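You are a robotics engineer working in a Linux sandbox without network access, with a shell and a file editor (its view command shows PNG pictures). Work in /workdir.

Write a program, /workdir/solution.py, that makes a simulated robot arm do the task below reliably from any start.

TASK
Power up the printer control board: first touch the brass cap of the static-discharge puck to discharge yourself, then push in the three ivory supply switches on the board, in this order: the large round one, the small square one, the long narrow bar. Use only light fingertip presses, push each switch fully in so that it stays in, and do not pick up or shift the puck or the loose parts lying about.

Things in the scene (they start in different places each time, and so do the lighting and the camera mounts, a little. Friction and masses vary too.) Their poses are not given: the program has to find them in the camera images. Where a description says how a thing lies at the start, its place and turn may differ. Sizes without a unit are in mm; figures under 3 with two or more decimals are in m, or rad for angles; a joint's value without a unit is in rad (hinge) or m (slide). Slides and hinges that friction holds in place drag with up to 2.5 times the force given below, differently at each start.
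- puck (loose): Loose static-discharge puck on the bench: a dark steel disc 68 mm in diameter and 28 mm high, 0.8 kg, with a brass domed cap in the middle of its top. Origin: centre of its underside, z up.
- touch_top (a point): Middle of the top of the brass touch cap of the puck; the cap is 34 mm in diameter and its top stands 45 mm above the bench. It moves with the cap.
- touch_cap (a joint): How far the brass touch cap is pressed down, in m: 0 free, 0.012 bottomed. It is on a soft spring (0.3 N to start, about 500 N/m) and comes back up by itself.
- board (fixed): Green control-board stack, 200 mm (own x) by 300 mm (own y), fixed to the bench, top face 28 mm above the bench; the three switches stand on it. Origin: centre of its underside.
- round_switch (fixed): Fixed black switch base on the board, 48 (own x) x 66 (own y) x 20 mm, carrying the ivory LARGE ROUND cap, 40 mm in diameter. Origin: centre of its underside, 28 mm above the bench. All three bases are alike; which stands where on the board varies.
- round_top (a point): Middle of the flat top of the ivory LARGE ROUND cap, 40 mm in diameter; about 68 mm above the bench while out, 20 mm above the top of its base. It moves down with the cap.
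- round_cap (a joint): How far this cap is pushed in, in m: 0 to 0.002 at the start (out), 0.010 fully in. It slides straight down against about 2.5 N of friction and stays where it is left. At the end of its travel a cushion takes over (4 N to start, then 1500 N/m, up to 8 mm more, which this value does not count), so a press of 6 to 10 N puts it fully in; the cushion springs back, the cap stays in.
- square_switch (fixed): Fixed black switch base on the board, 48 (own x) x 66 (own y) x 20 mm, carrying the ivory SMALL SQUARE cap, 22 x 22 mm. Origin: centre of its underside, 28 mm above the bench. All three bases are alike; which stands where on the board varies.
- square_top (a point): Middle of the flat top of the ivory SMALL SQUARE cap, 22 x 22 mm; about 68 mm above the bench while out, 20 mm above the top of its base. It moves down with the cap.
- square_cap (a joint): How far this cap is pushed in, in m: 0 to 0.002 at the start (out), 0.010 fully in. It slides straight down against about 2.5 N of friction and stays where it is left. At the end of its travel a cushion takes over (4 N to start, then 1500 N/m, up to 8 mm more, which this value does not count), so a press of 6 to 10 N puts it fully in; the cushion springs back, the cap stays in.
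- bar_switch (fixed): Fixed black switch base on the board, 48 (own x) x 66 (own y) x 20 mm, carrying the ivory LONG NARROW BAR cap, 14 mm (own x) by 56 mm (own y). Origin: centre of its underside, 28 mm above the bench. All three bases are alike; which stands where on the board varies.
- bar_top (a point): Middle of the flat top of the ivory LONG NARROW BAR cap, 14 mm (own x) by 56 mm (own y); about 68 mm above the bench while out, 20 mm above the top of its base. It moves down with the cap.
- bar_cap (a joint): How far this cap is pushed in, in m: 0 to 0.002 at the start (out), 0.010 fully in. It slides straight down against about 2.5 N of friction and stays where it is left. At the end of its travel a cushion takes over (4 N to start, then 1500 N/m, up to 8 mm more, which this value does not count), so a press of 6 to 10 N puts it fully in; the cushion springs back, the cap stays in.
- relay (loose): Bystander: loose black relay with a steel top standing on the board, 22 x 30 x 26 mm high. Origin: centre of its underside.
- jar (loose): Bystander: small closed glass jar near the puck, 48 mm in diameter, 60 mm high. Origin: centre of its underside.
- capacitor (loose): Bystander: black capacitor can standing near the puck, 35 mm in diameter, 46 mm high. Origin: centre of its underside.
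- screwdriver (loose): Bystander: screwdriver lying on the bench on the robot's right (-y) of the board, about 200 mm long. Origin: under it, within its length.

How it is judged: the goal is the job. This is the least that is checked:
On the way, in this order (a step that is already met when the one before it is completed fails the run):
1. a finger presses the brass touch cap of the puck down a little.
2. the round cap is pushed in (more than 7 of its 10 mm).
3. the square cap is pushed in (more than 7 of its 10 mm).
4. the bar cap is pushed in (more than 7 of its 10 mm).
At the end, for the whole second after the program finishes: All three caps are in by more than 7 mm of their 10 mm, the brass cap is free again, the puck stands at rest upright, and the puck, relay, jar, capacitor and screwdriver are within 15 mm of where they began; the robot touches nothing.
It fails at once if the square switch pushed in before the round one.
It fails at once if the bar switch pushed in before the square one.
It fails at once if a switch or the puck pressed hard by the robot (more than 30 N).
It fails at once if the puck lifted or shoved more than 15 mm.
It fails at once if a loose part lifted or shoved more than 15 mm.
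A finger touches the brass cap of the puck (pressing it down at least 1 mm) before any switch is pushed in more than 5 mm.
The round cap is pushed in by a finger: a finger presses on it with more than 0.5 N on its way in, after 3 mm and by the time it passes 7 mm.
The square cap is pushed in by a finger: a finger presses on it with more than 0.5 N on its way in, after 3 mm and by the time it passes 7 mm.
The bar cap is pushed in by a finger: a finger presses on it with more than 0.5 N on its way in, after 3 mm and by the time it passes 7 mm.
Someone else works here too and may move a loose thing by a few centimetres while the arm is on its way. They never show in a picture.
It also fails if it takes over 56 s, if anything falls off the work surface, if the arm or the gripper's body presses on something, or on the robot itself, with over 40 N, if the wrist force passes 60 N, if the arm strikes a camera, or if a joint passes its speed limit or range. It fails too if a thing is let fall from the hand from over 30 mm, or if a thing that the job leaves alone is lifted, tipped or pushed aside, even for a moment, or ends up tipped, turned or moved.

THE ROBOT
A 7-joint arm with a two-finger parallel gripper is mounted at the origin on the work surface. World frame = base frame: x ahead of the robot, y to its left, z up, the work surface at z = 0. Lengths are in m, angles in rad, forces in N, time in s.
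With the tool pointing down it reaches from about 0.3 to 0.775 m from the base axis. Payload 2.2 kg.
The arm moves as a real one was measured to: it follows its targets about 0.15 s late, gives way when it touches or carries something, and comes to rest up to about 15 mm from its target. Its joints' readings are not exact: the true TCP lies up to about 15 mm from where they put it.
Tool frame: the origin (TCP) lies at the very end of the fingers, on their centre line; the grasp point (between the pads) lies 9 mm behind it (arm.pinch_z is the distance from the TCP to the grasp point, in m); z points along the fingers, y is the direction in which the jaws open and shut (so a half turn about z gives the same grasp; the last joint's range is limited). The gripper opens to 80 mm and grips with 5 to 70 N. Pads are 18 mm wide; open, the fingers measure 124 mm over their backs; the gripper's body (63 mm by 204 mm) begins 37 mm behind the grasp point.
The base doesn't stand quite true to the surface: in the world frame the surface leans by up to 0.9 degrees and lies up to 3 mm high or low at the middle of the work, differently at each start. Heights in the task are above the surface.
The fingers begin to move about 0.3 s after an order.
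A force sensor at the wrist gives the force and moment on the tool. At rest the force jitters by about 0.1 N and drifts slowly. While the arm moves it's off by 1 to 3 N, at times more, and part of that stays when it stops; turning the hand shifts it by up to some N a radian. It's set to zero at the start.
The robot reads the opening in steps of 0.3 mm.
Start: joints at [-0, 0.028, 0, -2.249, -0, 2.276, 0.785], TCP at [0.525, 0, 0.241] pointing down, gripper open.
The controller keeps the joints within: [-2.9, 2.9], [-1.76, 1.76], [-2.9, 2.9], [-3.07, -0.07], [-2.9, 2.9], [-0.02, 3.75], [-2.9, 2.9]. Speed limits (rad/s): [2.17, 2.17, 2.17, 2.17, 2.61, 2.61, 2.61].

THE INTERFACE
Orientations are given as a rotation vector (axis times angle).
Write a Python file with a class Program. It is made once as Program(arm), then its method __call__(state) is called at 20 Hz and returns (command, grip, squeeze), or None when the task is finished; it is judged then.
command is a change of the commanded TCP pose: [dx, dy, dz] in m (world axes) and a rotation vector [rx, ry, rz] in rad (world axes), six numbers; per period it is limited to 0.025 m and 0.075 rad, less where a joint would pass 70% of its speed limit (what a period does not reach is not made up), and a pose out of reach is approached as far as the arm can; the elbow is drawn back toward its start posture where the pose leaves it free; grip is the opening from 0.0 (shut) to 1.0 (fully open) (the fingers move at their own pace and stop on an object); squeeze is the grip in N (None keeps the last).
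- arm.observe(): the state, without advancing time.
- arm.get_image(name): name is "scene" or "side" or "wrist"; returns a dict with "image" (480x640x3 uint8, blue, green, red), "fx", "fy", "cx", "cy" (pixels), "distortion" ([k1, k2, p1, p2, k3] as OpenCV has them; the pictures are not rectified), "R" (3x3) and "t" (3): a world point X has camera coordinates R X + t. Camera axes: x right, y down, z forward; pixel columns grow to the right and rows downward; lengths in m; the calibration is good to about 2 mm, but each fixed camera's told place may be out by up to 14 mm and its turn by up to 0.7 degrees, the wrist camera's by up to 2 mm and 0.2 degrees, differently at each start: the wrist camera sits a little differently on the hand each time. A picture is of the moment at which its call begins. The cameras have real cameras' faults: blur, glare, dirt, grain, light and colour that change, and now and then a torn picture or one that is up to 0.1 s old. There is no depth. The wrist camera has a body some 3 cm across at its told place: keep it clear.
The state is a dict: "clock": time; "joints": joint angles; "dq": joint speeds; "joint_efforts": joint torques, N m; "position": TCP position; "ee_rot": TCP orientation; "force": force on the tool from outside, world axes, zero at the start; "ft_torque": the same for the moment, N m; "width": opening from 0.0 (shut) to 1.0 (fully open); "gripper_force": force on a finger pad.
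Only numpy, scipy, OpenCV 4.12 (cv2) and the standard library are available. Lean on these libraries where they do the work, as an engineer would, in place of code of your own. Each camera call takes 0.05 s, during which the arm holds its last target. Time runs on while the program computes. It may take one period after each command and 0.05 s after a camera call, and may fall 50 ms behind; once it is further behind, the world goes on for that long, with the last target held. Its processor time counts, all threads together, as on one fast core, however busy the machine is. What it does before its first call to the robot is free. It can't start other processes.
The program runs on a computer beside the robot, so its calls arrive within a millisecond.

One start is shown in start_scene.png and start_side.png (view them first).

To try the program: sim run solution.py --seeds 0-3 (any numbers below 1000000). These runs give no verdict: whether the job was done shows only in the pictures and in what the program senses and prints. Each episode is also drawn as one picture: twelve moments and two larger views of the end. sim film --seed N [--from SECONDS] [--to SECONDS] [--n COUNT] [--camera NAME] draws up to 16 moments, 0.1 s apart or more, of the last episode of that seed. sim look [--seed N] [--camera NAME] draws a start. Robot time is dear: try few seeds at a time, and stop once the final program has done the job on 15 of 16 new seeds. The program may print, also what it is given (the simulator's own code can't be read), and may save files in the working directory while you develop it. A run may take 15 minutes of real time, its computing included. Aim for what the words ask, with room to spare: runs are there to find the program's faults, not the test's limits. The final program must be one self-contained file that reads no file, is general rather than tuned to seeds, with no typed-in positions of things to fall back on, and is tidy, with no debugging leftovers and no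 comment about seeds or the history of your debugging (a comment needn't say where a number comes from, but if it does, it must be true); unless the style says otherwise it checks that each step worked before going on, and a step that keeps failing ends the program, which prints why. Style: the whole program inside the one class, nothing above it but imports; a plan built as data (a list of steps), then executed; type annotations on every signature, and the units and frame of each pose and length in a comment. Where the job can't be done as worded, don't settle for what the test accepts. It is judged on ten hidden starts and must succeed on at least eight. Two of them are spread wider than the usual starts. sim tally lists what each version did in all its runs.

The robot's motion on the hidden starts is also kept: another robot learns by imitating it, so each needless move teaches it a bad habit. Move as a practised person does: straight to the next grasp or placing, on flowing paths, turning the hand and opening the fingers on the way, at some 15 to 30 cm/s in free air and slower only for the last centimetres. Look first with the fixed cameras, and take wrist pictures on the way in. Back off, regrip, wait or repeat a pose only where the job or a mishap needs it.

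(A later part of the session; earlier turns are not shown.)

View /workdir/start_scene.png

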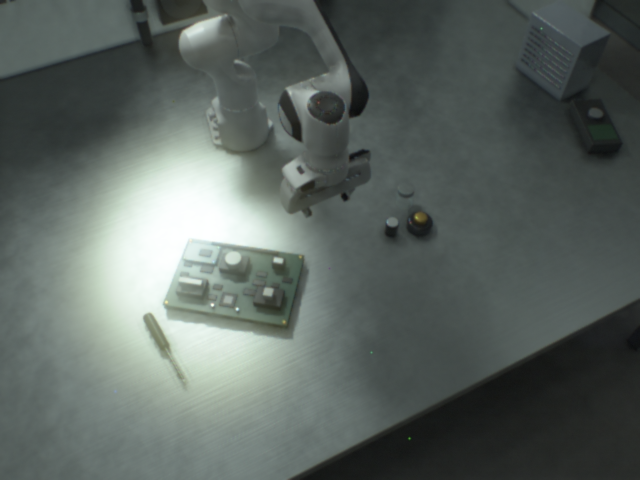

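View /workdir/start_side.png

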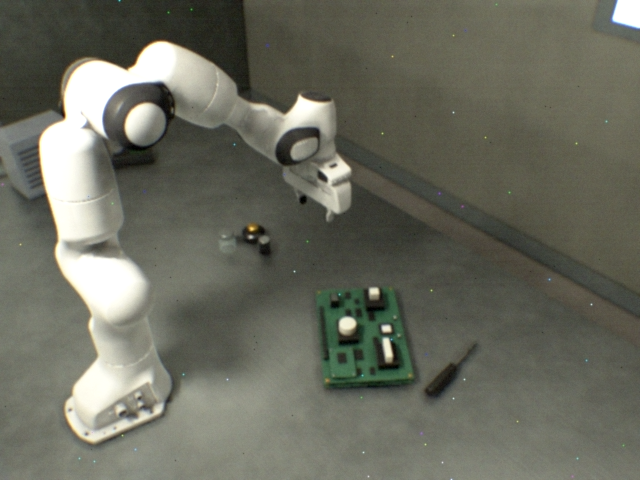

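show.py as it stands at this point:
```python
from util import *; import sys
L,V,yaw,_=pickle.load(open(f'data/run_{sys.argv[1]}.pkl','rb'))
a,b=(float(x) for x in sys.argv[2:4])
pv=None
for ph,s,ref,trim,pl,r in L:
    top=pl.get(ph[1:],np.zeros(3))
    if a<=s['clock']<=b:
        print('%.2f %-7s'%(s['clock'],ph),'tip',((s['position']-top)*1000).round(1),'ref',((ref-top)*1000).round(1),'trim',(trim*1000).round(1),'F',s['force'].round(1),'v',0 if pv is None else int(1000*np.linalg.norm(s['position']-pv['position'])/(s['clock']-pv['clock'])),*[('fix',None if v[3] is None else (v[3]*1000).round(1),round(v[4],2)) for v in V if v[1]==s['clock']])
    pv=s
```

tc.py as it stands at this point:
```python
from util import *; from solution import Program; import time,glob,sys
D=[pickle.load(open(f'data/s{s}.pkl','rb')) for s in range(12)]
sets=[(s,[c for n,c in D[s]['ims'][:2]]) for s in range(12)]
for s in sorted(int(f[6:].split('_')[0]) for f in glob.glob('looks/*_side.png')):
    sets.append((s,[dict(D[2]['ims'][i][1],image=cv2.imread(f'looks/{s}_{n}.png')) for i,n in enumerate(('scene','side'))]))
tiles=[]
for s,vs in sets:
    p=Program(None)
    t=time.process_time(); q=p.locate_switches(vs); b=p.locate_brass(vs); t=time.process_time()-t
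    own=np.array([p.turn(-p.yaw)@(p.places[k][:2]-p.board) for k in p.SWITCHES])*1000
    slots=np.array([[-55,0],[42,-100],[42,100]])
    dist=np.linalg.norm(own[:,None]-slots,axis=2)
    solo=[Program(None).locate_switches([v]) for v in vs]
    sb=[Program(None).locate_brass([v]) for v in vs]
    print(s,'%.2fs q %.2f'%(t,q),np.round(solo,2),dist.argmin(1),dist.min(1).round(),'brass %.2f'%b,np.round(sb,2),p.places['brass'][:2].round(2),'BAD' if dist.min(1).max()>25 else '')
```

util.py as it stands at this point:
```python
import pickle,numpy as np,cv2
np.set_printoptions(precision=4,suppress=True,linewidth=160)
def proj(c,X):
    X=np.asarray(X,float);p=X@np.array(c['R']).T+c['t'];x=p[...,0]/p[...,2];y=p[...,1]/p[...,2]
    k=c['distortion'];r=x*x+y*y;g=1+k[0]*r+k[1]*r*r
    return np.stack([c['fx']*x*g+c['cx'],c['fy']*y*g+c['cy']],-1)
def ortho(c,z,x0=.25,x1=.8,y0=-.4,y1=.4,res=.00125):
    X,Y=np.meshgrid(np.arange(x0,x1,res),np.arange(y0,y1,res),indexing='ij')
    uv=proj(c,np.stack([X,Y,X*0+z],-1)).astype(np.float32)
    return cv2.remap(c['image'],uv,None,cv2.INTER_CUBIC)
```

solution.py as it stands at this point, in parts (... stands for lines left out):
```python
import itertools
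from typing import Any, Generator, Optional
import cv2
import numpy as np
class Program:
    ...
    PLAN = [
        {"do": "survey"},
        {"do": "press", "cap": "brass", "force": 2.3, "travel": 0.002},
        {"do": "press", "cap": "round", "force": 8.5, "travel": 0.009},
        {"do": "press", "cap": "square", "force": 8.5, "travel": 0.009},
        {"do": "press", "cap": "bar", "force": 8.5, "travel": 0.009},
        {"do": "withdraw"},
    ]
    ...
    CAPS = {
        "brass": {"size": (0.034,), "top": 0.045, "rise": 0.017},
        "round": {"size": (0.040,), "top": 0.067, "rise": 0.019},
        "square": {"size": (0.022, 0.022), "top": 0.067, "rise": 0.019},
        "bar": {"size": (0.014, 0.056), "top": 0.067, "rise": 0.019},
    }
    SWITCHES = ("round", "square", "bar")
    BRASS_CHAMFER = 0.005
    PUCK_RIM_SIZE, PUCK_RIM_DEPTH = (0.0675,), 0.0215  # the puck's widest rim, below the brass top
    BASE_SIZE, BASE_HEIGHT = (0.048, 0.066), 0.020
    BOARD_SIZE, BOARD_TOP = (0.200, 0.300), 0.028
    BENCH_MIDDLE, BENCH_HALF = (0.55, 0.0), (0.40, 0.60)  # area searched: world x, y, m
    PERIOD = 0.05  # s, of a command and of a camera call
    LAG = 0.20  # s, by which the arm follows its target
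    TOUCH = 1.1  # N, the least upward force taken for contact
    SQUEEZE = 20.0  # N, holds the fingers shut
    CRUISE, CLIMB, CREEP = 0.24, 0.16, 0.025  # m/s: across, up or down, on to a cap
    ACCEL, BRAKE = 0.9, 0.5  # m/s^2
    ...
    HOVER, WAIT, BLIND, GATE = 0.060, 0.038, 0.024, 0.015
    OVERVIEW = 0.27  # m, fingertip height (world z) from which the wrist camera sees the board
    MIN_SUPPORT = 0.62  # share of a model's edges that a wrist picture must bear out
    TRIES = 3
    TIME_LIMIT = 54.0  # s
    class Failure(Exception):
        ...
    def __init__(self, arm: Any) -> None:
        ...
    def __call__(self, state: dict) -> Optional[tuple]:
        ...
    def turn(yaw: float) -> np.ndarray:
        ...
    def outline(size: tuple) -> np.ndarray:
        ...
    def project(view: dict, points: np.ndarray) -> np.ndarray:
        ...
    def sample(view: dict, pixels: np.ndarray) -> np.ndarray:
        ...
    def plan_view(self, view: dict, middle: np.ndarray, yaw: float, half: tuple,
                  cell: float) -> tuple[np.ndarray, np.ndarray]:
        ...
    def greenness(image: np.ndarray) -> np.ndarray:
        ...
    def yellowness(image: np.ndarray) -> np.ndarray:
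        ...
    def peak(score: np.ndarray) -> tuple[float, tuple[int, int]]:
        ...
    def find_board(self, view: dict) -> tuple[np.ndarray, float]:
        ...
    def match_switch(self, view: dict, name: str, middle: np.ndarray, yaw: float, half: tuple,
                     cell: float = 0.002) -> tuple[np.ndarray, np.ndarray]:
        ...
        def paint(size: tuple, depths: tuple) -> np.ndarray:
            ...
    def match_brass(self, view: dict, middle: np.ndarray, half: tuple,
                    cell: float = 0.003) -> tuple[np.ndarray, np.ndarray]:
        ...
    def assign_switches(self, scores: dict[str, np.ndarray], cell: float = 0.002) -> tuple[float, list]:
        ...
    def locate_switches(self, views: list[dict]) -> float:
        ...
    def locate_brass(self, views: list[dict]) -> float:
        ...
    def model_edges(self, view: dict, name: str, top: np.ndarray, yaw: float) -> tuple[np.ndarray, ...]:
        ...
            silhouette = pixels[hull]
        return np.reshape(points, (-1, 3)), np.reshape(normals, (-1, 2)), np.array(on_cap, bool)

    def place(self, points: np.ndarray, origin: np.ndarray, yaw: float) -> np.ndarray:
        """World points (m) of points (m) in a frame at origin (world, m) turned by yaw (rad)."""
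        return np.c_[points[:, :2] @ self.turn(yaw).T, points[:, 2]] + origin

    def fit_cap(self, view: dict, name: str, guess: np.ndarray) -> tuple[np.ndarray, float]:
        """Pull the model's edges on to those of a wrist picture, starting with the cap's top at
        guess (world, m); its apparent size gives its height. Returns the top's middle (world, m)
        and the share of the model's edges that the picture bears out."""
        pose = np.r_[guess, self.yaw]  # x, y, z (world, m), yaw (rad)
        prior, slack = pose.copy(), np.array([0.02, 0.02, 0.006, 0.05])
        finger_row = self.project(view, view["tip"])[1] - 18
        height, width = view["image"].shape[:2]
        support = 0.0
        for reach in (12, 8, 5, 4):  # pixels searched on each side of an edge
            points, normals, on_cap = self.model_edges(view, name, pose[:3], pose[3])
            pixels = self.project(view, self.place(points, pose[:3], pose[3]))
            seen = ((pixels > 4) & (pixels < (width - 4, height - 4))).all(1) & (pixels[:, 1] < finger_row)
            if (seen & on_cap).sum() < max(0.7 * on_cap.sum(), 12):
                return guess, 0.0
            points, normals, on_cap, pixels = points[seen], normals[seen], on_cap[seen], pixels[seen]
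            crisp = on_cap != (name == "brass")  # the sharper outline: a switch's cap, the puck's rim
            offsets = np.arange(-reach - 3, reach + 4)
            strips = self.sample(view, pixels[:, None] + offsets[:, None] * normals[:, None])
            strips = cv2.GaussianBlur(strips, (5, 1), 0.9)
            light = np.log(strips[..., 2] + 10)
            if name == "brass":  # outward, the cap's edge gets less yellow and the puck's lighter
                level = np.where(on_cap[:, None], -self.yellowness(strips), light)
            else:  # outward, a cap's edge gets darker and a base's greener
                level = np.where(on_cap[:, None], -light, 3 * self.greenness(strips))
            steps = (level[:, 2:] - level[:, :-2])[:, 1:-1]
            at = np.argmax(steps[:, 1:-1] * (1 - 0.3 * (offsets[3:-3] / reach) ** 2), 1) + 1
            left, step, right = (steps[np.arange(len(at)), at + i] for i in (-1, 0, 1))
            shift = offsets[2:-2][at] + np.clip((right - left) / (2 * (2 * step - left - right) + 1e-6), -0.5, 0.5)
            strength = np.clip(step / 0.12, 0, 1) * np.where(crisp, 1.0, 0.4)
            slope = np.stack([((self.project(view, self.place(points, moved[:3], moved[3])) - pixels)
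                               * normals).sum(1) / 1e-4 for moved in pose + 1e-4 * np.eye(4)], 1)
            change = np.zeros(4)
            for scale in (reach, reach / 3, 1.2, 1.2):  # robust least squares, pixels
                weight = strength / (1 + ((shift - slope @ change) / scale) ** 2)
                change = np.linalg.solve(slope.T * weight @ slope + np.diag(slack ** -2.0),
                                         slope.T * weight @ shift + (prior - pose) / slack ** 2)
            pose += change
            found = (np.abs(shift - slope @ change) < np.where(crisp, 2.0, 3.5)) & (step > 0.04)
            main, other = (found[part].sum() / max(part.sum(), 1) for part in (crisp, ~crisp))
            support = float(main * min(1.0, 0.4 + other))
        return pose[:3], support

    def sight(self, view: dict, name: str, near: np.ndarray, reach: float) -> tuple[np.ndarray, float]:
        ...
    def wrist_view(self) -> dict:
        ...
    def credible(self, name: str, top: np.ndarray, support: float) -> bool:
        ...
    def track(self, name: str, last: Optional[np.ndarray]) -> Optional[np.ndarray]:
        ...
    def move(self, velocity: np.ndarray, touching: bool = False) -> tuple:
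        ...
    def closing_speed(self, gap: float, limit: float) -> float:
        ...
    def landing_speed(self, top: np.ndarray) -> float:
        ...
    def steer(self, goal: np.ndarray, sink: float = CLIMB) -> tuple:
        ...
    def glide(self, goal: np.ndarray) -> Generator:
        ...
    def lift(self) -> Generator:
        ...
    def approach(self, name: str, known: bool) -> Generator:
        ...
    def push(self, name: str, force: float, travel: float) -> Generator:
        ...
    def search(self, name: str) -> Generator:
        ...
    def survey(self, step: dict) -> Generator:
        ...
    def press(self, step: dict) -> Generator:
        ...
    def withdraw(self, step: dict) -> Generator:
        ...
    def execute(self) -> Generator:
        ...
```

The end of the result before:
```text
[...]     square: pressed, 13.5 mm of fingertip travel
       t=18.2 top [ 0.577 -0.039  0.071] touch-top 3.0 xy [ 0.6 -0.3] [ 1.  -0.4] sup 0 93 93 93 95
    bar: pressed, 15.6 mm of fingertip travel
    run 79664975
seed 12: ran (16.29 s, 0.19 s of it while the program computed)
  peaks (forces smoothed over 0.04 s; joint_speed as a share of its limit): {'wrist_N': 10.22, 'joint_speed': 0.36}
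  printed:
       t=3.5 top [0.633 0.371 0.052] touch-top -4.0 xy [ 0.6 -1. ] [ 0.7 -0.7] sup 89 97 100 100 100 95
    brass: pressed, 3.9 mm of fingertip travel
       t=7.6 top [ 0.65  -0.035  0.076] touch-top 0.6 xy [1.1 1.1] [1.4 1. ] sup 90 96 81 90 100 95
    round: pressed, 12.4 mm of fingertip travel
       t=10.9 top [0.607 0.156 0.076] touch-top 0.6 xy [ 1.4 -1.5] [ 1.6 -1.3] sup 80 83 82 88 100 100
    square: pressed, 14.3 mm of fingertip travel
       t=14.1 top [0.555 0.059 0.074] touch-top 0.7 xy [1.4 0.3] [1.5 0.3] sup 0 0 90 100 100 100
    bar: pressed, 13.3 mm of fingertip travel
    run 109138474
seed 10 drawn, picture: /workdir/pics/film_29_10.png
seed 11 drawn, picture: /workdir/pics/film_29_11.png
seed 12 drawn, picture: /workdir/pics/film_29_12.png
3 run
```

```bash
cd /workdir; sim film --seed 12 --from 2.0 --to 4.1 --n 6 --camera wrist; python3 show.py 109138474 2.7 3.9 | cut -c1-120
```

```text
picture: /workdir/pics/part_1_12.png
2.74 Pbrass  tip [ 1.2 -0.7  8. ] ref [ 0.  -0.   2.1] trim [ 7.8  7.7 -0.4] F [-0.4  0.1 -0.1] v 38
2.79 Pbrass  tip [ 1.  -0.1  6.4] ref [ 0.  -0.   0.8] trim [ 7.7  7.7 -0.4] F [-0.5  0.  -0.3] v 34
2.84 Pbrass  tip [0.9 0.3 5. ] ref [ 0.  -0.  -0.4] trim [ 7.6  7.6 -0.4] F [-0.2  0.4 -0.1] v 30
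2.89 Pbrass  tip [0.8 0.4 3.7] ref [ 0.  -0.  -1.7] trim [ 7.4  7.6 -0.4] F [-0.2  0.  -0.1] v 26
2.94 Pbrass  tip [0.7 0.2 2.5] ref [ 0.  -0.  -2.9] trim [ 7.4  7.5 -0.4] F [-0.3  0.  -0.1] v 24
2.99 Pbrass  tip [ 0.7 -0.1  1.3] ref [ 0.  -0.  -4.2] trim [ 7.3  7.5 -0.4] F [-0.3  0.1  0.2] v 23
3.04 Pbrass  tip [ 0.6 -0.4  0.2] ref [ 0.  -0.  -5.4] trim [ 7.2  7.6 -0.5] F [-0.1  0.2 -0.2] v 23
3.09 Pbrass  tip [ 0.6 -0.8 -0.9] ref [ 0.  -0.  -6.7] trim [ 7.1  7.7 -0.5] F [ 0.  -0.   0.2] v 23
3.14 Pbrass  tip [ 0.6 -1.  -2. ] ref [ 0.  -0.  -7.9] trim [ 7.   7.8 -0.5] F [-0.2 -0.2  0.5] v 23
3.19 Pbrass  tip [ 0.6 -1.1 -3.1] ref [ 0.  -0.  -9.2] trim [ 6.9  8.  -0.6] F [-0.2 -0.3  0.9] v 21
3.24 Pbrass  tip [ 0.6 -1.  -4. ] ref [  0.   -0.  -10.4] trim [ 6.9  8.1 -0.6] F [-0.2 -0.2  1.1] v 19
3.29 Pbrass  tip [ 0.6 -0.9 -4.9] ref [  0.   -0.  -11.4] trim [ 6.9  8.1 -0.6] F [-0.4 -0.1  1.5] v 17
3.34 Pbrass  tip [ 0.6 -0.8 -5.7] ref [  0.  -0. -12.] trim [ 6.9  8.1 -0.6] F [-0.2  0.   2. ] v 15
3.39 Pbrass  tip [ 0.6 -0.8 -6.5] ref [  0.   -0.  -12.7] trim [ 6.9  8.1 -0.6] F [-0.3 -0.   2.3] v 15
3.44 Pbrass  tip [ 0.7 -0.7 -7.2] ref [  0.   -0.  -13.3] trim [ 6.9  8.1 -0.6] F [-0.5  0.1  2.6] v 15
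3.49 Around  tip [-16.6 397.6 -23.4] ref [-17.3 398.3 -26.5] trim [ 4.1  4.9 -0.6] F [-0.8  0.1  2.8] v 13
3.54 Around  tip [-16.6 397.6 -24. ] ref [-17.3 398.3 -22. ] trim [ 2.5  2.9 -0.6] F [-0.8  0.1  3.1] v 10
3.59 Around  tip [-16.6 397.6 -24.3] ref [-17.3 398.3 -15.3] trim [ 1.5  1.8 -0.6] F [-0.9  0.3  3. ] v 7
3.64 Around  tip [-16.5 397.5 -24.4] ref [-17.3 398.3  -7.3] trim [ 0.9  1.1 -0.6] F [-1.4  0.3  3.5] v 2
3.69 Around  tip [-16.3 397.6 -24. ] ref [-17.2 396.2   0.7] trim [ 0.5  0.6 -0.6] F [-1.9  0.2  2.4] v 8
3.74 Around  tip [-15.8 397.8 -22.6] ref [-17.  391.9   8.7] trim [ 0.3  0.4 -0.6] F [-2.1  0.1  0.9] v 30
3.79 Around  tip [-14.4 398.2 -19.1] ref [-16.8 385.3  16.7] trim [-0.2  0.2 -0.5] F [-1.9  0.1 -0.8] v 73
3.84 Around  tip [-12.2 398.  -13.7] ref [-16.4 376.5  24.7] trim [-0.8  0.2 -0.3] F [-1.1  1.3 -1.3] v 116
3.89 Around  tip [ -9.6 396.6  -6.7] ref [-15.9 365.4  32.7] trim [-1.9  0.1 -0.1] F [-0.8  1.3 -1.3] v 153
```

View /workdir/pics/part_1_12.png

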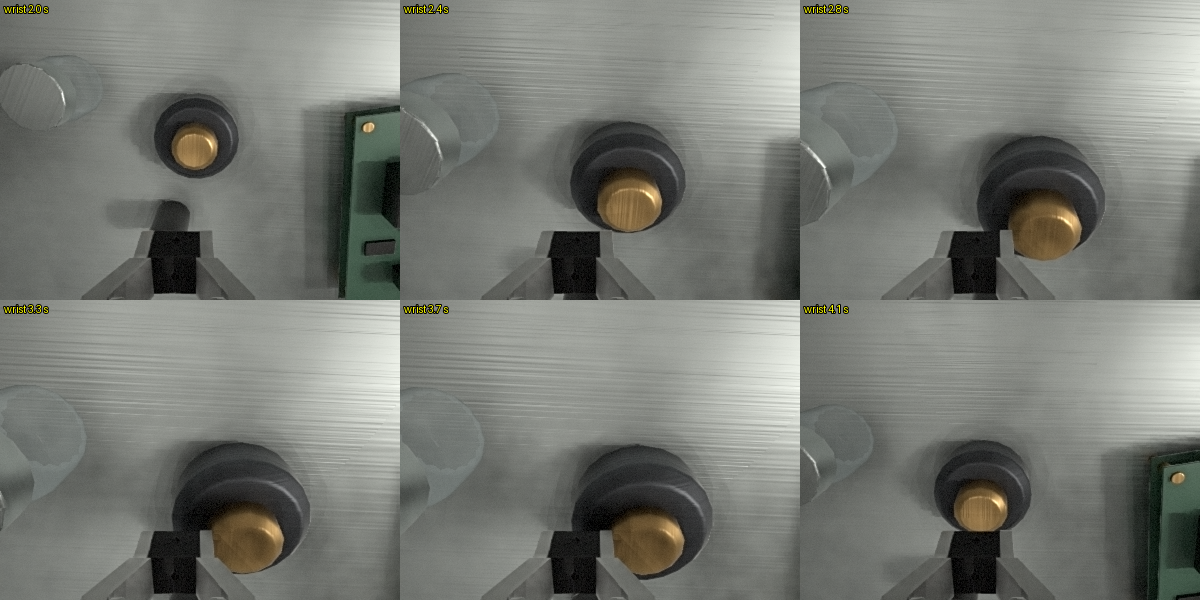

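```bash
cd /workdir; sed -i 's/(0,.032,0)/(0,.042,0)/' inj.txt; cat solution.py wrap.txt inj.txt > dev2.py; sim run dev2.py --seeds 12; cat solution.py; awk 'length>120' solution.py; python3 tc.py | awk '{print $4}' | sort | head -3
```

```text
seed 12: ran (21.44 s, 0.09 s of it while the program computed)
  peaks (forces smoothed over 0.04 s; joint_speed as a share of its limit): {'wrist_N': 10.43, 'joint_speed': 0.36}
  printed:
    brass, try 1: the fingertip did not meet it where it was seen
       t=8.7 top [0.633 0.339 0.052] touch-top -1.4 xy [-0.4 40.3] [1.1 0.7] sup 86 100 100 100 98 96 100 100 100 100 100 100 100 100 100 100 100
    brass: pressed, 4.8 mm of fingertip travel
       t=12.6 top [ 0.65  -0.035  0.076] touch-top 1.1 xy [0.9 0.8] [1.2 0.7] sup 0 87 90 89 98 100
    round: pressed, 12.9 mm of fingertip travel
       t=16.0 top [0.607 0.156 0.076] touch-top 0.6 xy [ 1.3 -1.5] [ 1.6 -1.3] sup 80 88 82 83 100 97
    square: pressed, 14.8 mm of fingertip travel
       t=19.3 top [0.555 0.059 0.074] touch-top 0.7 xy [1.4 0.3] [1.5 0.3] sup 0 0 91 100 100 100
    bar: pressed, 13.4 mm of fingertip travel
    run 109138474
seed 12 drawn, picture: /workdir/pics/film_30_12.png
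1 run
import itertools
from typing import Any, Generator, Optional

import cv2
import numpy as np


class Program:
    """Touch the discharge puck, then push in the round, square and bar switches.

    The fixed cameras give every cap's rough place. The shut fingers, always pointing down, arc
    from cap to cap; wrist pictures on the way in give the exact place, and the wrist force ends
    each press. Lengths are in m, angles in rad, forces in N and times in s. Positions are in the
    world (base) frame unless a comment says otherwise. A "view" is what arm.get_image returns.
    """

    # The plan. force: at which the press ends; travel: the least fingertip travel after first
    # contact (m) which shows that the press worked.
    PLAN = [
        {"do": "survey"},
        {"do": "press", "cap": "brass", "force": 2.3, "travel": 0.002},
        {"do": "press", "cap": "round", "force": 8.5, "travel": 0.009},
        {"do": "press", "cap": "square", "force": 8.5, "travel": 0.009},
        {"do": "press", "cap": "bar", "force": 8.5, "travel": 0.009},
        {"do": "withdraw"},
    ]

    # Shapes, in m. size: (diameter,) or (own x, own y); top: height above the bench;
    # rise: height of the cap above what carries it.
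    CAPS = {
        "brass": {"size": (0.034,), "top": 0.045, "rise": 0.017},
        "round": {"size": (0.040,), "top": 0.067, "rise": 0.019},
        "square": {"size": (0.022, 0.022), "top": 0.067, "rise": 0.019},
        "bar": {"size": (0.014, 0.056), "top": 0.067, "rise": 0.019},
    }
    SWITCHES = ("round", "square", "bar")
    BRASS_CHAMFER = 0.005
    PUCK_RIM_SIZE, PUCK_RIM_DEPTH = (0.0675,), 0.0215  # the puck's widest rim, below the brass top
    BASE_SIZE, BASE_HEIGHT = (0.048, 0.066), 0.020
    BOARD_SIZE, BOARD_TOP = (0.200, 0.300), 0.028
    BENCH_MIDDLE, BENCH_HALF = (0.55, 0.0), (0.40, 0.60)  # area searched: world x, y, m

    PERIOD = 0.05  # s, of a command and of a camera call
    LAG = 0.20  # s, by which the arm follows its target
    TOUCH = 1.1  # N, the least upward force taken for contact
    SQUEEZE = 20.0  # N, holds the fingers shut
    CRUISE, CLIMB, CREEP = 0.24, 0.16, 0.025  # m/s: across, up or down, on to a cap
    ACCEL, BRAKE = 0.9, 0.5  # m/s^2
    # Fingertip heights above a cap's top, m: travelling, lowest until the wrist camera has
    # confirmed the cap, last useful picture, start of the creep.
    HOVER, WAIT, BLIND, GATE = 0.060, 0.038, 0.024, 0.015
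    OVERVIEW = 0.27  # m, fingertip height (world z) from which the wrist camera sees the board
    MIN_SUPPORT = 0.62  # share of a model's edges that a wrist picture must bear out
    TRIES = 3
    TIME_LIMIT = 54.0  # s

    class Failure(Exception):
        """A step did not work; the message says why."""

    def __init__(self, arm: Any) -> None:
        self.arm = arm
        self.state: dict = {}
        self.places: dict[str, np.ndarray] = {}  # middle of each cap's top: world, m
        self.board = np.zeros(2)  # middle of the board: world x, y, m
        self.yaw = 0.0  # turn of the board about world z, rad
        self.ref = np.zeros(3)  # where the fingertip should be: world, m
        self.velocity = np.zeros(3)  # of ref: world, m/s
        self.trim = np.zeros(3)  # added to ref to cancel the arm's tracking error: world, m
        self.target = np.zeros(3)  # TCP target sent so far: world, m
        self.history: list[np.ndarray] = []  # rows of (time, ref, upward force)
        self.left_at = -1.0  # top of the cap last pressed: world z, m
        self.steps = self.execute()

    def __call__(self, state: dict) -> Optional[tuple]:
        self.state = state
        if state["clock"] > self.TIME_LIMIT:
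            print("Stopped: out of time")
            return None
        return next(self.steps, None)

    # ---------------------------------------------------------------- geometry and pictures

    @staticmethod
    def turn(yaw: float) -> np.ndarray:
        """2x2 rotation by yaw (rad)."""
        return np.array([[np.cos(yaw), -np.sin(yaw)], [np.sin(yaw), np.cos(yaw)]])

    @staticmethod
    def outline(size: tuple) -> np.ndarray:
        """Corners (own x, y, m) of a disc (diameter,) or a rectangle (x, y)."""
        if len(size) == 1:
            angle = np.linspace(0, 2 * np.pi, 20, endpoint=False)
            return size[0] / 2 * np.c_[np.cos(angle), np.sin(angle)]
        return np.array([[1, 1], [-1, 1], [-1, -1], [1, -1]]) * np.array(size) / 2

    @staticmethod
    def project(view: dict, points: np.ndarray) -> np.ndarray:
        """Pixels (column, row) of world points (m); quicker than cv2.projectPoints on grids."""
        seen = points @ np.transpose(view["R"]) + view["t"]
        x, y = seen[..., 0] / seen[..., 2], seen[..., 1] / seen[..., 2]
        k1, k2, p1, p2, k3 = view["distortion"]
        r2 = x * x + y * y
        radial = 1 + r2 * (k1 + r2 * (k2 + r2 * k3))
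        u = x * radial + 2 * p1 * x * y + p2 * (r2 + 2 * x * x)
        v = y * radial + 2 * p2 * x * y + p1 * (r2 + 2 * y * y)
        return np.stack([u * view["fx"] + view["cx"], v * view["fy"] + view["cy"]], -1)

    @staticmethod
    def sample(view: dict, pixels: np.ndarray) -> np.ndarray:
        """The picture's colours at a 2-D array of pixels (column, row)."""
        return cv2.remap(view["image"], pixels.astype(np.float32), None, cv2.INTER_LINEAR,
                         borderMode=cv2.BORDER_REPLICATE).astype(np.float32)

    def plan_view(self, view: dict, middle: np.ndarray, yaw: float, half: tuple,
                  cell: float) -> tuple[np.ndarray, np.ndarray]:
        """The picture laid on the level plane through middle (world, m), and each cell's world
        point. Rows and columns run along x and y turned by yaw; half and cell are in m."""
        rows, cols = (round(h / cell) for h in half)
        flat = np.mgrid[-rows:rows + 1, -cols:cols + 1].transpose(1, 2, 0) * cell
        grid = np.dstack([flat @ self.turn(yaw).T, np.zeros(flat.shape[:2])]) + middle
        return self.sample(view, self.project(view, grid)), grid

    @staticmethod
    def greenness(image: np.ndarray) -> np.ndarray:
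        log = np.log(image + 8)
        return log[..., 1] - (log[..., 0] + log[..., 2]) / 2

    @staticmethod
    def yellowness(image: np.ndarray) -> np.ndarray:
        return np.log((image[..., 2] + 15) / (image[..., 0] + 15))

    @staticmethod
    def peak(score: np.ndarray) -> tuple[float, tuple[int, int]]:
        """The highest score and its (row, column)."""
        _, value, _, (col, row) = cv2.minMaxLoc(score)
        return value, (row, col)

    # ---------------------------------------------------------------- finding things roughly

    def find_board(self, view: dict) -> tuple[np.ndarray, float]:
        """Middle (world x, y, m) and yaw (rad) of the green rectangle of the board's size."""
        middle = np.r_[self.BENCH_MIDDLE, self.BOARD_TOP]
        image, _ = self.plan_view(view, middle, 0.0, self.BENCH_HALF, 0.01)
        bench, board = np.percentile(self.greenness(image), [50, 97.5])
        yaw = 0.0
        passes = ((0.01, (0.5, 0.5), np.arange(-90, 90, 6)), (0.0025, (0.14, 0.19), np.arange(-6, 6.1, 1.5)))
        for cell, half, degrees in passes:
            size = np.round(np.array(self.BOARD_SIZE[::-1]) / cell).astype(int) + 1
            fits = []
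            for angle in yaw + np.radians(degrees):
                image, grid = self.plan_view(view, middle, angle, half, cell)
                green = np.clip((self.greenness(image) - float(bench)) / float(board - bench + 1e-3), 0, 1)
                inside, with_rim = (cv2.boxFilter(green, -1, tuple(box), normalize=False,
                                                  borderType=cv2.BORDER_CONSTANT) for box in (size, size + 6))
                value, at = self.peak(inside - 2 * (with_rim - inside))
                fits.append((value, grid[at], angle))
            _, middle, yaw = max(fits, key=lambda fit: fit[0])
        return middle[:2], float(yaw)

    def match_switch(self, view: dict, name: str, middle: np.ndarray, yaw: float, half: tuple,
                     cell: float = 0.002) -> tuple[np.ndarray, np.ndarray]:
        """How like the named switch the picture is, for each place of the cap's top within half
        (m) of middle (world, m): a pale cap on a dark base amid green. Also returns the places."""
        cap, pad = self.CAPS[name], round(0.08 / cell)
        image, grid = self.plan_view(view, middle, yaw, tuple(np.add(half, pad * cell)), cell)
        to_eye = -np.transpose(view["R"]) @ view["t"] - middle
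        lean = self.turn(-yaw) @ to_eye[:2] / to_eye[2]

        def paint(size: tuple, depths: tuple) -> np.ndarray:
            """Silhouette of a prism that spans these depths (m) below the cap's top."""
            corners = np.vstack([self.outline(size) + lean * depth for depth in depths])
            corners = np.round((corners[:, ::-1] / cell + pad) * 16).astype(np.int32)
            canvas = np.zeros((2 * pad + 1, 2 * pad + 1), np.float32)
            return cv2.fillConvexPoly(canvas, cv2.convexHull(corners), 1.0, cv2.LINE_8, 4)

        size = tuple(np.subtract(cap["size"], cell))
        top, body = paint(size, (0,)), paint(size, (0, cap["rise"]))
        base = paint(tuple(np.subtract(self.BASE_SIZE, cell)), (cap["rise"], cap["rise"] + self.BASE_HEIGHT))
        whole = np.maximum(base, body)
        rim = np.ones((7, 7), np.uint8)
        pale = cv2.matchTemplate(np.sqrt(image.mean(2)), cv2.GaussianBlur((top + body) / 2, (0, 0), 1.2),
                                 cv2.TM_CCOEFF_NORMED, mask=np.maximum(base, cv2.dilate(body, rim)))
        green = cv2.matchTemplate(self.greenness(image), cv2.GaussianBlur(1 - whole, (0, 0), 1.2),
                                  cv2.TM_CCOEFF_NORMED, mask=cv2.dilate(whole, rim, iterations=2))
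        pale, green = (np.nan_to_num(score, posinf=0, neginf=0).clip(0, 1) for score in (pale, green))
        return np.sqrt(pale * (0.1 + green) / 1.1) * np.sqrt(pale), grid[pad:-pad, pad:-pad]

    def match_brass(self, view: dict, middle: np.ndarray, half: tuple,
                    cell: float = 0.003) -> tuple[np.ndarray, np.ndarray]:
        """How much yellower a disc of the brass cap's size is than all sides of it, for each place
        within half (m) of middle (world, m). Also returns the places."""
        image, grid = self.plan_view(view, middle, 0.0, half, cell)
        radius = self.CAPS["brass"]["size"][0] / 2 / cell
        yellow = cv2.GaussianBlur(cv2.medianBlur(self.yellowness(image), 3), (0, 0), 0.4 * radius)
        ring = np.zeros((4 * round(radius) + 1,) * 2, np.uint8)
        cv2.circle(ring, (len(ring) // 2,) * 2, round(1.8 * radius), 1)
        return yellow - cv2.dilate(yellow, ring), grid

    def assign_switches(self, scores: dict[str, np.ndarray], cell: float = 0.002) -> tuple[float, list]:
        """The best three separate peaks, one in each switch's score map: mean score, (row, column)s."""
        apart = round(self.BASE_SIZE[0] / cell)
        options = []
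        for name in self.SWITCHES:
            score, peaks = scores[name].copy(), []
            for _ in range(4):
                peaks.append(self.peak(score))
                cv2.circle(score, peaks[-1][1][::-1], apart, -1.0, -1)
            options.append(peaks)
        trios = [(float(np.mean([value for value, _ in trio])), [at for _, at in trio])
                 for trio in itertools.product(*options)]
        return max(trios, key=lambda trio: trio[0] * all(
            np.hypot(*np.subtract(a, b)) > apart for a, b in itertools.combinations(trio[1], 2)))

    def locate_switches(self, views: list[dict]) -> float:
        """Set the board's pose and the switches' rough places; returns the match score (0 to 1).
        The cameras are compared in the board's own frame, where their mounting errors cancel."""
        half = tuple(np.subtract(self.BOARD_SIZE, self.BASE_SIZE) / 2 + 0.008)
        looks = []
        for view in views:
            board, yaw = self.find_board(view)
            if looks:
                yaw += np.pi * round((looks[0]["yaw"] - yaw) / np.pi)
            middle, scores = np.r_[board, self.CAPS["round"]["top"]], {}
            for name in self.SWITCHES:
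                score, grid = self.match_switch(view, name, middle, yaw, half)
                scores[name] = cv2.GaussianBlur(cv2.dilate(score, np.ones((9, 9), np.uint8)), (0, 0), 2)
            looks.append({"board": board, "yaw": yaw, "grid": grid, "scores": scores,
                          "quality": self.assign_switches(scores)[0]})
        best = max(looks, key=lambda look: look["quality"])
        looks = [look for look in looks if np.linalg.norm(look["board"] - best["board"]) < 0.10]
        weights = [look["quality"] ** 3 + 1e-6 for look in looks]
        grid, self.board, self.yaw = (np.average([look[key] for look in looks], 0, weights)
                                      for key in ("grid", "board", "yaw"))
        quality, cells = self.assign_switches(
            {name: np.average([look["scores"][name] for look in looks], 0, weights) for name in self.SWITCHES})
        self.places.update({name: grid[at] for name, at in zip(self.SWITCHES, cells)})
        return quality

    def locate_brass(self, views: list[dict]) -> float:
        """Set the brass cap's rough place; returns the match score. A blob that a second camera
        sees close by counts for more."""
        middle = np.r_[self.BENCH_MIDDLE, self.CAPS["brass"]["top"] - 0.006]
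        maps = [self.match_brass(view, middle, self.BENCH_HALF) for view in views]
        scores, grid = [score for score, _ in maps], maps[0][1]
        near = [cv2.dilate(score, np.ones((31, 31), np.uint8)) for score in scores]
        _, (row, col) = max(self.peak(score + 0.8 * (sum(near) - own)) for score, own in zip(scores, near))
        window = np.s_[max(row - 15, 0):row + 16, max(col - 15, 0):col + 16]
        peaks = [self.peak(score[window]) for score in scores]
        spot = np.average([grid[window][at] for _, at in peaks], 0, [max(value, 0.01) ** 2 for value, _ in peaks])
< truncated lines 265-313 >
... normals, on_cap = self.model_edges(view, name, pose[:3], pose[3])
            pixels = self.project(view, self.place(points, pose[:3], pose[3]))
            seen = ((pixels > 4) & (pixels < (width - 4, height - 4))).all(1) & (pixels[:, 1] < finger_row)
            if (seen & on_cap).sum() < max(0.7 * on_cap.sum(), 12):
                return guess, 0.0
            points, normals, on_cap, pixels = points[seen], normals[seen], on_cap[seen], pixels[seen]
            crisp = on_cap != (name == "brass")  # the sharper outline: a switch's cap, the puck's rim
            offsets = np.arange(-reach - 3, reach + 4)
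            strips = self.sample(view, pixels[:, None] + offsets[:, None] * normals[:, None])
            strips = cv2.GaussianBlur(strips, (5, 1), 0.9)
            light = np.log(strips[..., 2] + 10)
            if name == "brass":  # outward, the cap's edge gets less yellow and the puck's lighter
                level = np.where(on_cap[:, None], -self.yellowness(strips), light)
            else:  # outward, a cap's edge gets darker and a base's greener
                level = np.where(on_cap[:, None], -light, 3 * self.greenness(strips))
            steps = (level[:, 2:] - level[:, :-2])[:, 1:-1]
            at = np.argmax(steps[:, 1:-1] * (1 - 0.3 * (offsets[3:-3] / reach) ** 2), 1) + 1
            left, step, right = (steps[np.arange(len(at)), at + i] for i in (-1, 0, 1))
            shift = offsets[2:-2][at] + np.clip((right - left) / (2 * (2 * step - left - right) + 1e-6), -0.5, 0.5)
            strength = np.clip(step / 0.12, 0, 1) * np.where(crisp, 1.0, 0.4)
            slope = np.stack([((self.project(view, self.place(points, moved[:3], moved[3])) - pixels)
                               * normals).sum(1) / 1e-4 for moved in pose + 1e-4 * np.eye(4)], 1)
            change = np.zeros(4)
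            for scale in (reach, reach / 3, 1.2, 1.2):  # robust least squares, pixels
                weight = strength / (1 + ((shift - slope @ change) / scale) ** 2)
                change = np.linalg.solve(slope.T * weight @ slope + np.diag(slack ** -2.0),
                                         slope.T * weight @ shift + (prior - pose) / slack ** 2)
            pose += change
            found = (np.abs(shift - slope @ change) < np.where(crisp, 2.0, 3.5)) & (step > 0.04)
            main, other = (found[part].sum() / max(part.sum(), 1) for part in (crisp, ~crisp))
            support = float(main * min(1.0, 0.4 + other))
        return pose[:3], support

    def sight(self, view: dict, name: str, near: np.ndarray, reach: float) -> tuple[np.ndarray, float]:
        """Look for a cap in a wrist picture within reach (m) of near (world, m); as fit_cap."""
        if name == "brass":
            score, grid = self.match_brass(view, near - (0, 0, 0.006), (reach + 0.03,) * 2, 0.002)
        else:
            score, grid = self.match_switch(view, name, near, self.yaw, (reach, reach))
        return self.fit_cap(view, name, np.r_[grid[self.peak(score)[1]][:2], near[2]])

    def wrist_view(self) -> dict:
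        """A wrist picture, with the fingertip's place (world, m) at that moment."""
        tip = self.arm.observe()["position"]
        return dict(self.arm.get_image("wrist"), tip=tip)

    def credible(self, name: str, top: np.ndarray, support: float) -> bool:
        """Whether a fit with its top at top (world, m) is the named cap and no look-alike."""
        return support >= self.MIN_SUPPORT and abs(top[2] - self.CAPS[name]["top"]) < 0.025

    def track(self, name: str, last: Optional[np.ndarray]) -> Optional[np.ndarray]:
        """The cap's top (world, m) in a new wrist picture, or None; last is the fix before."""
        view = self.wrist_view()
        if last is not None:
            top, support = self.fit_cap(view, name, last)
            if self.credible(name, top, support):
                return top
        top, support = self.sight(view, name, self.places[name], 0.06 if name == "brass" else 0.045)
        return top if self.credible(name, top, support) else None

    # ---------------------------------------------------------------- moving

    def move(self, velocity: np.ndarray, touching: bool = False) -> tuple:
        """The command that carries ref on at velocity (world, m/s), within the acceleration limit.
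        In free air the trim learns the gap between the fingertip and where ref was LAG ago."""
        state = self.arm.observe()
        now = state["clock"]
        dt = np.clip(now - self.history[-1][0], self.PERIOD, 2 * self.PERIOD)
        change = velocity - self.velocity
        self.velocity += change * min(1.0, self.ACCEL * dt / (np.linalg.norm(change) + 1e-9))
        past = np.array(self.history[-12:])
        was, before = (np.array([np.interp(now - ago, past[:, 0], past[:, axis]) for axis in (1, 2, 3)])
                       for ago in (self.LAG, self.LAG + 0.1))
        if not touching:
            across = np.linalg.norm((was - before)[:2]) / 0.1
            gain = np.array([2.8, 2.8, 0.6]) / (1 + (across / 0.10) ** 2)  # 1/s; at speed the gap is mostly lag
            self.trim = np.clip(self.trim + gain * dt * (was - state["position"]), -0.025, 0.025)
        self.ref = self.ref + self.velocity * dt
        self.history.append(np.r_[now, self.ref, state["force"][2]])
        step = self.ref + self.trim - self.target
        step *= min(1.0, 0.024 / (np.linalg.norm(step) + 1e-9))
        self.target += step
        return np.r_[step, 0.0, 0.0, 0.0], 0.0, self.SQUEEZE

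    def closing_speed(self, gap: float, limit: float) -> float:
        """Signed speed (m/s, at most limit) that brakes smoothly to rest over gap (m)."""
        return float(np.sign(gap) * min(limit, np.sqrt(2 * self.BRAKE * abs(gap)), 5.5 * abs(gap)))

    def landing_speed(self, top: np.ndarray) -> float:
        """Downward speed (m/s) that eases to CREEP just above a cap's top (world, m)."""
        return min(self.CLIMB, self.CREEP + 2.5 * max(0.0, self.ref[2] - top[2] - 0.005))

    def steer(self, goal: np.ndarray, sink: float = CLIMB) -> tuple:
        """The command that heads for goal (world, m), going down no faster than sink (m/s).
        It moves across only as the fingertip comes clear of the cap last pressed."""
        gap = goal - self.ref
        distance = np.linalg.norm(gap[:2])
        clear = np.clip((self.ref[2] - self.left_at - 0.003) / 0.03, 0, 1)
        if clear == 1:
            self.left_at = -1.0
        else:  # the trim learnt going down is wrong going up, as the joints' friction reverses
            self.trim[:2] *= 0.6
        across = gap[:2] / (distance + 1e-9) * self.closing_speed(distance, self.CRUISE) * clear
        return self.move(np.r_[across, max(self.closing_speed(gap[2], self.CLIMB), -sink)], clear < 0.7)

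    def glide(self, goal: np.ndarray) -> Generator:
        """Go to goal (world, m) and let the arm catch up."""
        while np.linalg.norm(goal - self.ref) > 0.004:
            yield self.steer(goal)
        for _ in range(round(self.LAG / self.PERIOD) + 1):
            yield self.steer(goal)

    def lift(self) -> Generator:
        """Lift the fingertip straight up, clear of the cap last pressed."""
        yield from self.glide(np.r_[self.ref[:2], max(self.ref[2], self.left_at + self.WAIT)])

    def approach(self, name: str, known: bool) -> Generator:
        """Arc over to the cap and sink to GATE above it. Unless its place is known already, two
        wrist pictures on the way in must agree on it before the fingertip goes below WAIT."""
        span = np.linalg.norm((self.places[name] - self.ref)[:2]) + 1e-3
        excess = max(0.0, self.ref[2] - self.places[name][2] - self.HOVER)
        confirmed, last, misses, waited = known, None, 0, 0.0
        for tick in itertools.count():
            top = self.places[name]
            tip = self.state["position"] - top
            in_view = np.linalg.norm(tip[:2]) < 0.11 and tip[2] > self.BLIND and self.left_at < 0
            if not known and in_view and tick % 2 == 0:
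                fix = self.track(name, last)
                misses = misses + 1 if fix is None else 0
                if fix is not None:
                    if last is not None and np.all(np.abs(fix - last) < (0.003, 0.003, 0.005)):
                        self.places[name], confirmed = (fix + last) / 2, True
                    elif not confirmed or np.linalg.norm((fix - top)[:2]) > 0.012:
                        self.places[name], confirmed = fix, False
                    last = fix
                elif name == "brass" and misses >= 2:  # the puck is loose and may have been moved
                    confirmed = False
                top = self.places[name]
            distance = np.linalg.norm((top - self.ref)[:2])
            if not confirmed and distance < 0.004:
                waited += self.PERIOD
                if waited > 1.5:
                    raise self.Failure("the wrist camera does not find it")
            if confirmed and distance < 0.002 and self.ref[2] < top[2] + self.GATE:
                return
            if self.left_at < 0 and self.state["force"][2] > 10:
                self.left_at = self.state["position"][2]
                raise self.Failure("touched something on the way")
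            floor = 0.0 if confirmed else self.WAIT + 0.06 * max(0.0, waited - 0.3)
            height = floor + (self.HOVER - floor) * min(1.0, distance / 0.04) ** 0.7 + excess * min(1.0, distance / span)
            yield self.steer(top + (0, 0, height), self.landing_speed(top))

    def push(self, name: str, force: float, travel: float) -> Generator:
        """Creep down until the cap has given by travel (m) and pushes back with force (N), or a
        little more if it will not give. Returns the fingertip's heights (world z, m) at first
        contact and at the end."""
        top = self.places[name]
        zero = np.median([row[4] for row in self.history[-10:]])
        touch, load = self.state["position"][2], 0.0
        self.left_at = top[2]
        while True:
            height = self.state["position"][2]
            previous, load = load, self.state["force"][2] - zero
            free = load < self.TOUCH
            if free:
                touch = height
            if (min(load, previous) > force and touch - height >= travel) or load > force + 3:
                self.velocity[:] = 0
                return touch, height
            if height < top[2] - 0.028 or self.ref[2] < top[2] - 0.06 or (free and height < top[2] - 0.014):
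                raise self.Failure("the fingertip did not meet it where it was seen")
            speed = self.landing_speed(top) if free else self.CREEP * np.clip(2 * (1 - load / force), 0.5, 1.0)
            yield self.move(np.r_[5 * (top - self.ref)[:2], -speed], touching=not free)

    def search(self, name: str) -> Generator:
        """Rise until the wrist camera sees the cap's whole neighbourhood and look for it there."""
        middle = self.places[name][:2] if name == "brass" else self.board
        yield from self.glide(np.r_[middle, self.OVERVIEW])
        view = self.wrist_view()
        tiles = np.array(list(itertools.product((-0.07, 0, 0.07), (-0.12, -0.04, 0.04, 0.12), (0,))))
        fits = [self.sight(view, name, near, 0.045)
                for near in self.place(tiles, np.r_[middle, self.CAPS[name]["top"]], self.yaw)]
        fits = [fit for fit in fits if self.credible(name, *fit)]
        if fits:
            self.places[name] = max(fits, key=lambda fit: fit[1])[0]

    # ---------------------------------------------------------------- the steps of the plan

    def survey(self, step: dict) -> Generator:
        """Find all four caps roughly with the fixed cameras."""
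        for _ in range(self.TRIES):
            views = [self.arm.get_image(camera) for camera in ("scene", "side")]
            switches, brass = self.locate_switches(views), self.locate_brass(views)
            if switches > 0.3 and brass > 0.15:
                return
            yield self.move(np.zeros(3))
        raise self.Failure(f"the fixed cameras do not show the {'puck' if switches > 0.3 else 'switches'}")

    def press(self, step: dict) -> Generator:
        """Press one cap and check by height and travel that it, and nothing else, gave way."""
        name, force = step["cap"], step["force"]
        first_touch = None  # world z, m; set once a switch has been met at the height it was seen
        for attempt in range(self.TRIES):
            try:
                rough = self.places[name]
                if attempt:
                    yield from self.lift()
                    if first_touch is None:
                        yield from self.search(name)
                yield from self.approach(name, known=first_touch is not None)
                top = self.places[name]
                if name in self.SWITCHES and attempt == 0:  # the others share the survey's error
                    self.places.update({other: self.places[other] + top - rough
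                                        for other in self.SWITCHES if other != name})
                touch, end = yield from self.push(name, force, step["travel"])
                if first_touch is None and abs(touch - top[2]) > 0.012:
                    raise self.Failure("the fingertip met something else")
                if name in self.SWITCHES:
                    touch = first_touch = touch if first_touch is None else first_touch
                if touch - end < step["travel"]:
                    force += 2.0
                    raise self.Failure(f"it gave only {1000 * (touch - end):.1f} mm")
                print(f"{name}: pressed, {1000 * (touch - end):.1f} mm of fingertip travel")
                return
            except self.Failure as why:
                print(f"{name}, try {attempt + 1}: {why}")
        raise self.Failure(f"could not press the {name} cap")

    def withdraw(self, step: dict) -> Generator:
        """Leave the last cap and check that the fingertip is clear of it."""
        top = self.left_at
        yield from self.lift()
        if self.state["position"][2] < top + self.GATE or self.state["force"][2] > 5:
            raise self.Failure("the fingertip did not come clear")

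    def execute(self) -> Generator:
        """Carry out the plan, yielding one command each period."""
        self.ref, self.target = np.array(self.state["position"]), np.array(self.state["position"])
        self.history.append(np.r_[self.state["clock"], self.ref, 0.0])
        for step in self.PLAN:
            try:
                yield from getattr(self, step["do"])(step)
            except self.Failure as why:
                print(f"Stopped at '{step['do']}': {why}")
                yield from self.lift()
                return
            height = floor + (self.HOVER - floor) * min(1.0, distance / 0.04) ** 0.7 + excess * min(1.0, distance / span)
0.48
0.51
0.52
```

```bash
cd /workdir; cp solution.py old.py; python3 - <<'E'
s=open('solution.py').read()
def rep(a,b):
    global s
    assert s.count(a)==1,a
    s=s.replace(a,b)
rep("import numpy as np\n","import numpy as np\nfrom scipy.optimize import least_squares\n")
a=s.index("    def fit_cap"); b=s.index("    def sight")
s=s[:a]+'''    def find_edges(self, view: dict, name: str, pixels: np.ndarray, normals: np.ndarray, on_cap: np.ndarray,
                   reach: int) -> tuple[np.ndarray, np.ndarray]:
        """The picture's strongest edge within reach (pixels) along each normal: its pixel and contrast."""
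        offsets = np.arange(-reach - 3, reach + 4)
        strips = self.sample(view, pixels[:, None] + offsets[:, None] * normals[:, None])
        strips = cv2.GaussianBlur(strips, (5, 1), 0.9)
        light = np.log(strips[..., 2] + 10)
        if name == "brass":  # outward, the cap's edge gets less yellow and the puck's lighter
            level = np.where(on_cap[:, None], -self.yellowness(strips), light)
        else:  # outward, a cap's edge gets darker and a base's greener
            level = np.where(on_cap[:, None], -light, 3 * self.greenness(strips))
        steps = 2 * np.gradient(level, axis=1)
        at = np.argmax(steps[:, 3:-3] * (1 - 0.3 * (offsets[3:-3] / reach) ** 2), 1) + 3
        left, contrast, right = (steps[np.arange(len(at)), at + i] for i in (-1, 0, 1))
        subpixel = np.clip((right - left) / (2 * (2 * contrast - left - right) + 1e-6), -0.5, 0.5)
        return pixels + (offsets[at] + subpixel)[:, None] * normals, contrast

    def fit_cap(self, view: dict, name: str, guess: np.ndarray) -> tuple[np.ndarray, float]:
        """Pull the model's edges on to those of a wrist picture, starting with the cap's top at
        guess (world, m); its apparent size gives its height. Returns the top's middle (world, m)
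        and the share of the model's edges that the picture bears out."""
        pose = start = np.r_[guess, self.yaw]  # x, y, z (world, m), yaw (rad)
        slack = np.array([0.02, 0.02, 0.006, 0.05])  # departure from start that costs as one pixel does
        finger_row = self.project(view, view["tip"])[1] - 18
        height, width = view["image"].shape[:2]

        def misfit(trial: np.ndarray) -> np.ndarray:
            """Pixels between each model edge and the picture's, with the cap at pose trial."""
            return ((self.project(view, self.place(points, trial[:3], trial[3])) - edges) * normals).sum(1)

        def residuals(scaled: np.ndarray) -> np.ndarray:
            return np.r_[weight * misfit(start + scaled * slack), scaled]

        for reach in (12, 8, 5, 4):  # pixels searched on each side of an edge
            points, normals, on_cap = self.model_edges(view, name, pose[:3], pose[3])
            pixels = self.project(view, self.place(points, pose[:3], pose[3]))
            seen = ((pixels > 4) & (pixels < (width - 4, height - 4))).all(1) & (pixels[:, 1] < finger_row)
            if (seen & on_cap).sum() < max(0.7 * on_cap.sum(), 12):
                return guess, 0.0
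            points, normals, on_cap = points[seen], normals[seen], on_cap[seen]
            edges, contrast = self.find_edges(view, name, pixels[seen], normals, on_cap, reach)
            crisp = on_cap != (name == "brass")  # the sharper outline: a switch's cap, the puck's rim
            weight = np.sqrt(np.clip(contrast / 0.12, 0, 1) * np.where(crisp, 1.0, 0.3))
            fit = least_squares(residuals, (pose - start) / slack, loss="soft_l1" if reach > 8 else "cauchy",
                                ftol=1e-3, max_nfev=12)
            pose = start + fit.x * slack
        found = (np.abs(misfit(pose)) < np.where(crisp, 2.0, 3.5)) & (contrast > 0.04)
        main, other = (found[part].sum() / max(part.sum(), 1) for part in (crisp, ~crisp))
        return pose[:3], float(main * min(1.0, 0.4 + other))

'''+s[b:]
rep("np.sqrt(pale * (0.1 + green) / 1.1) * np.sqrt(pale)","pale * np.sqrt((0.1 + green) / 1.1)")
rep("        log = np.log(image + 8)\n",'        """Green against red and blue, as a log ratio so that brightness drops out."""\n        log = np.log(image + 8)\n')
rep("        return np.log((image[..., 2] + 15)",'        """Red against blue, as a log ratio."""\n        return np.log((image[..., 2] + 15)')
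rep("""        zero = np.median([row[4] for row in self.history[-10:]])
        touch, load = self.state["position"][2], 0.0
""","""        touch, load, zero = self.state["position"][2], 0.0, None
""")
rep("""            previous, load = load""","""            if zero is None or height > top[2] + 0.008:  # the sensor's offset changes as the arm slows
                zero = np.median([row[4] for row in self.history[-9:]])
            previous, load = load""")
rep("""            height = floor + (self.HOVER - floor) * min(1.0, distance / 0.04) ** 0.7 + excess * min(1.0, distance / span)
""","""            funnel = (self.HOVER - floor) * min(1.0, distance / 0.04) ** 0.7
            height = floor + funnel + excess * min(1.0, distance / span)  # m above the cap's top
""")
rep("""        span = np.linalg.norm((self.places[name] - self.ref)[:2]) + 1e-3
        excess = max(0.0, self.ref[2] - self.places[name][2] - self.HOVER)
""","""        span = np.linalg.norm((self.places[name] - self.ref)[:2]) + 1e-3  # m, level way to go
        excess = max(0.0, self.ref[2] - self.places[name][2] - self.HOVER)  # m, height shed along it
""")
rep('tip = self.state["position"] - top\n','tip = self.state["position"] - top  # from the cap\'s top: world axes, m\n')
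rep("# top of the cap last pressed: world z, m","# top of the cap being left: world z, m; negative once clear of it")
rep("confirmed the cap, last useful picture, start of the creep.","confirmed the cap, last useful picture, start of the press.")
rep("# The plan. force: at which the press ends;","# The plan. force (N): at which the press ends;")
rep("""    class Failure""","""    Commands = Generator[tuple, None, Any]  # yields (command, grip, squeeze) once a period

    class Failure""")
s=s.replace("-> Generator:","-> Commands:").replace('"force": 8.5','"force": 8.0')
rep("""                if name in self.SWITCHES:
                    touch = first_touch = touch if first_touch is None else first_touch
""","""                if first_touch is not None:
                    touch = first_touch
                elif name in self.SWITCHES:
                    first_touch = touch
""")
open('solution.py','w').write(s)
E
awk 'length>120' solution.py; cat > cmp.py <<'E'
from util import *; import solution,old,glob,time
D=[];T=[];W=[]
for f in glob.glob('data/run_*'):
    L,V,yaw,_=pickle.load(open(f,'rb'))
    for name,t,v,r,sup,pl,last in V:
        o=[]
        for M in (old,solution):
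            p=M.Program(None); p.yaw=yaw; t0=time.process_time(); o.append(p.sight(v,name,pl,.045)); dt=time.process_time()-t0
        T.append(dt); D.append([p.credible(name,*o[0]),p.credible(name,*o[1]),*(1000*(o[0][0]-o[1][0])),o[0][1],o[1][1]])
        if r is not None and name!='brass' and len(T)%3==0: W+=[p.sight(v,k,r,.02)[1] for k in p.SWITCHES if k!=name]
D=np.array(D); ok=(D[:,0]*D[:,1])>0
print(len(D),D[:,:2].sum(0),ok.sum(),np.percentile(abs(D[ok,2:5]),[50,95,100],axis=0),D[ok,5:].mean(0),np.percentile(T,[50,100]),'wrong model',np.percentile(W,[50,95,100]))
X=np.random.rand(100000,3); t=time.process_time(); p.project(v,X); a=time.process_time(); cv2.projectPoints(X,np.zeros(3),np.ones(3),np.eye(3),np.zeros(5)); print(a-t,time.process_time()-a)
E
python3 cmp.py
```

```text
368 [285. 282.] 281 [[0.0561 0.0312 0.1321]
 [0.3369 0.2032 0.9464]
 [0.7775 1.1601 3.3169]] [0.9474 0.9409] [0.0407 0.0584] wrong model [0.1612 0.3907 0.5481]
0.01820738199999994 0.18974634100000287
```

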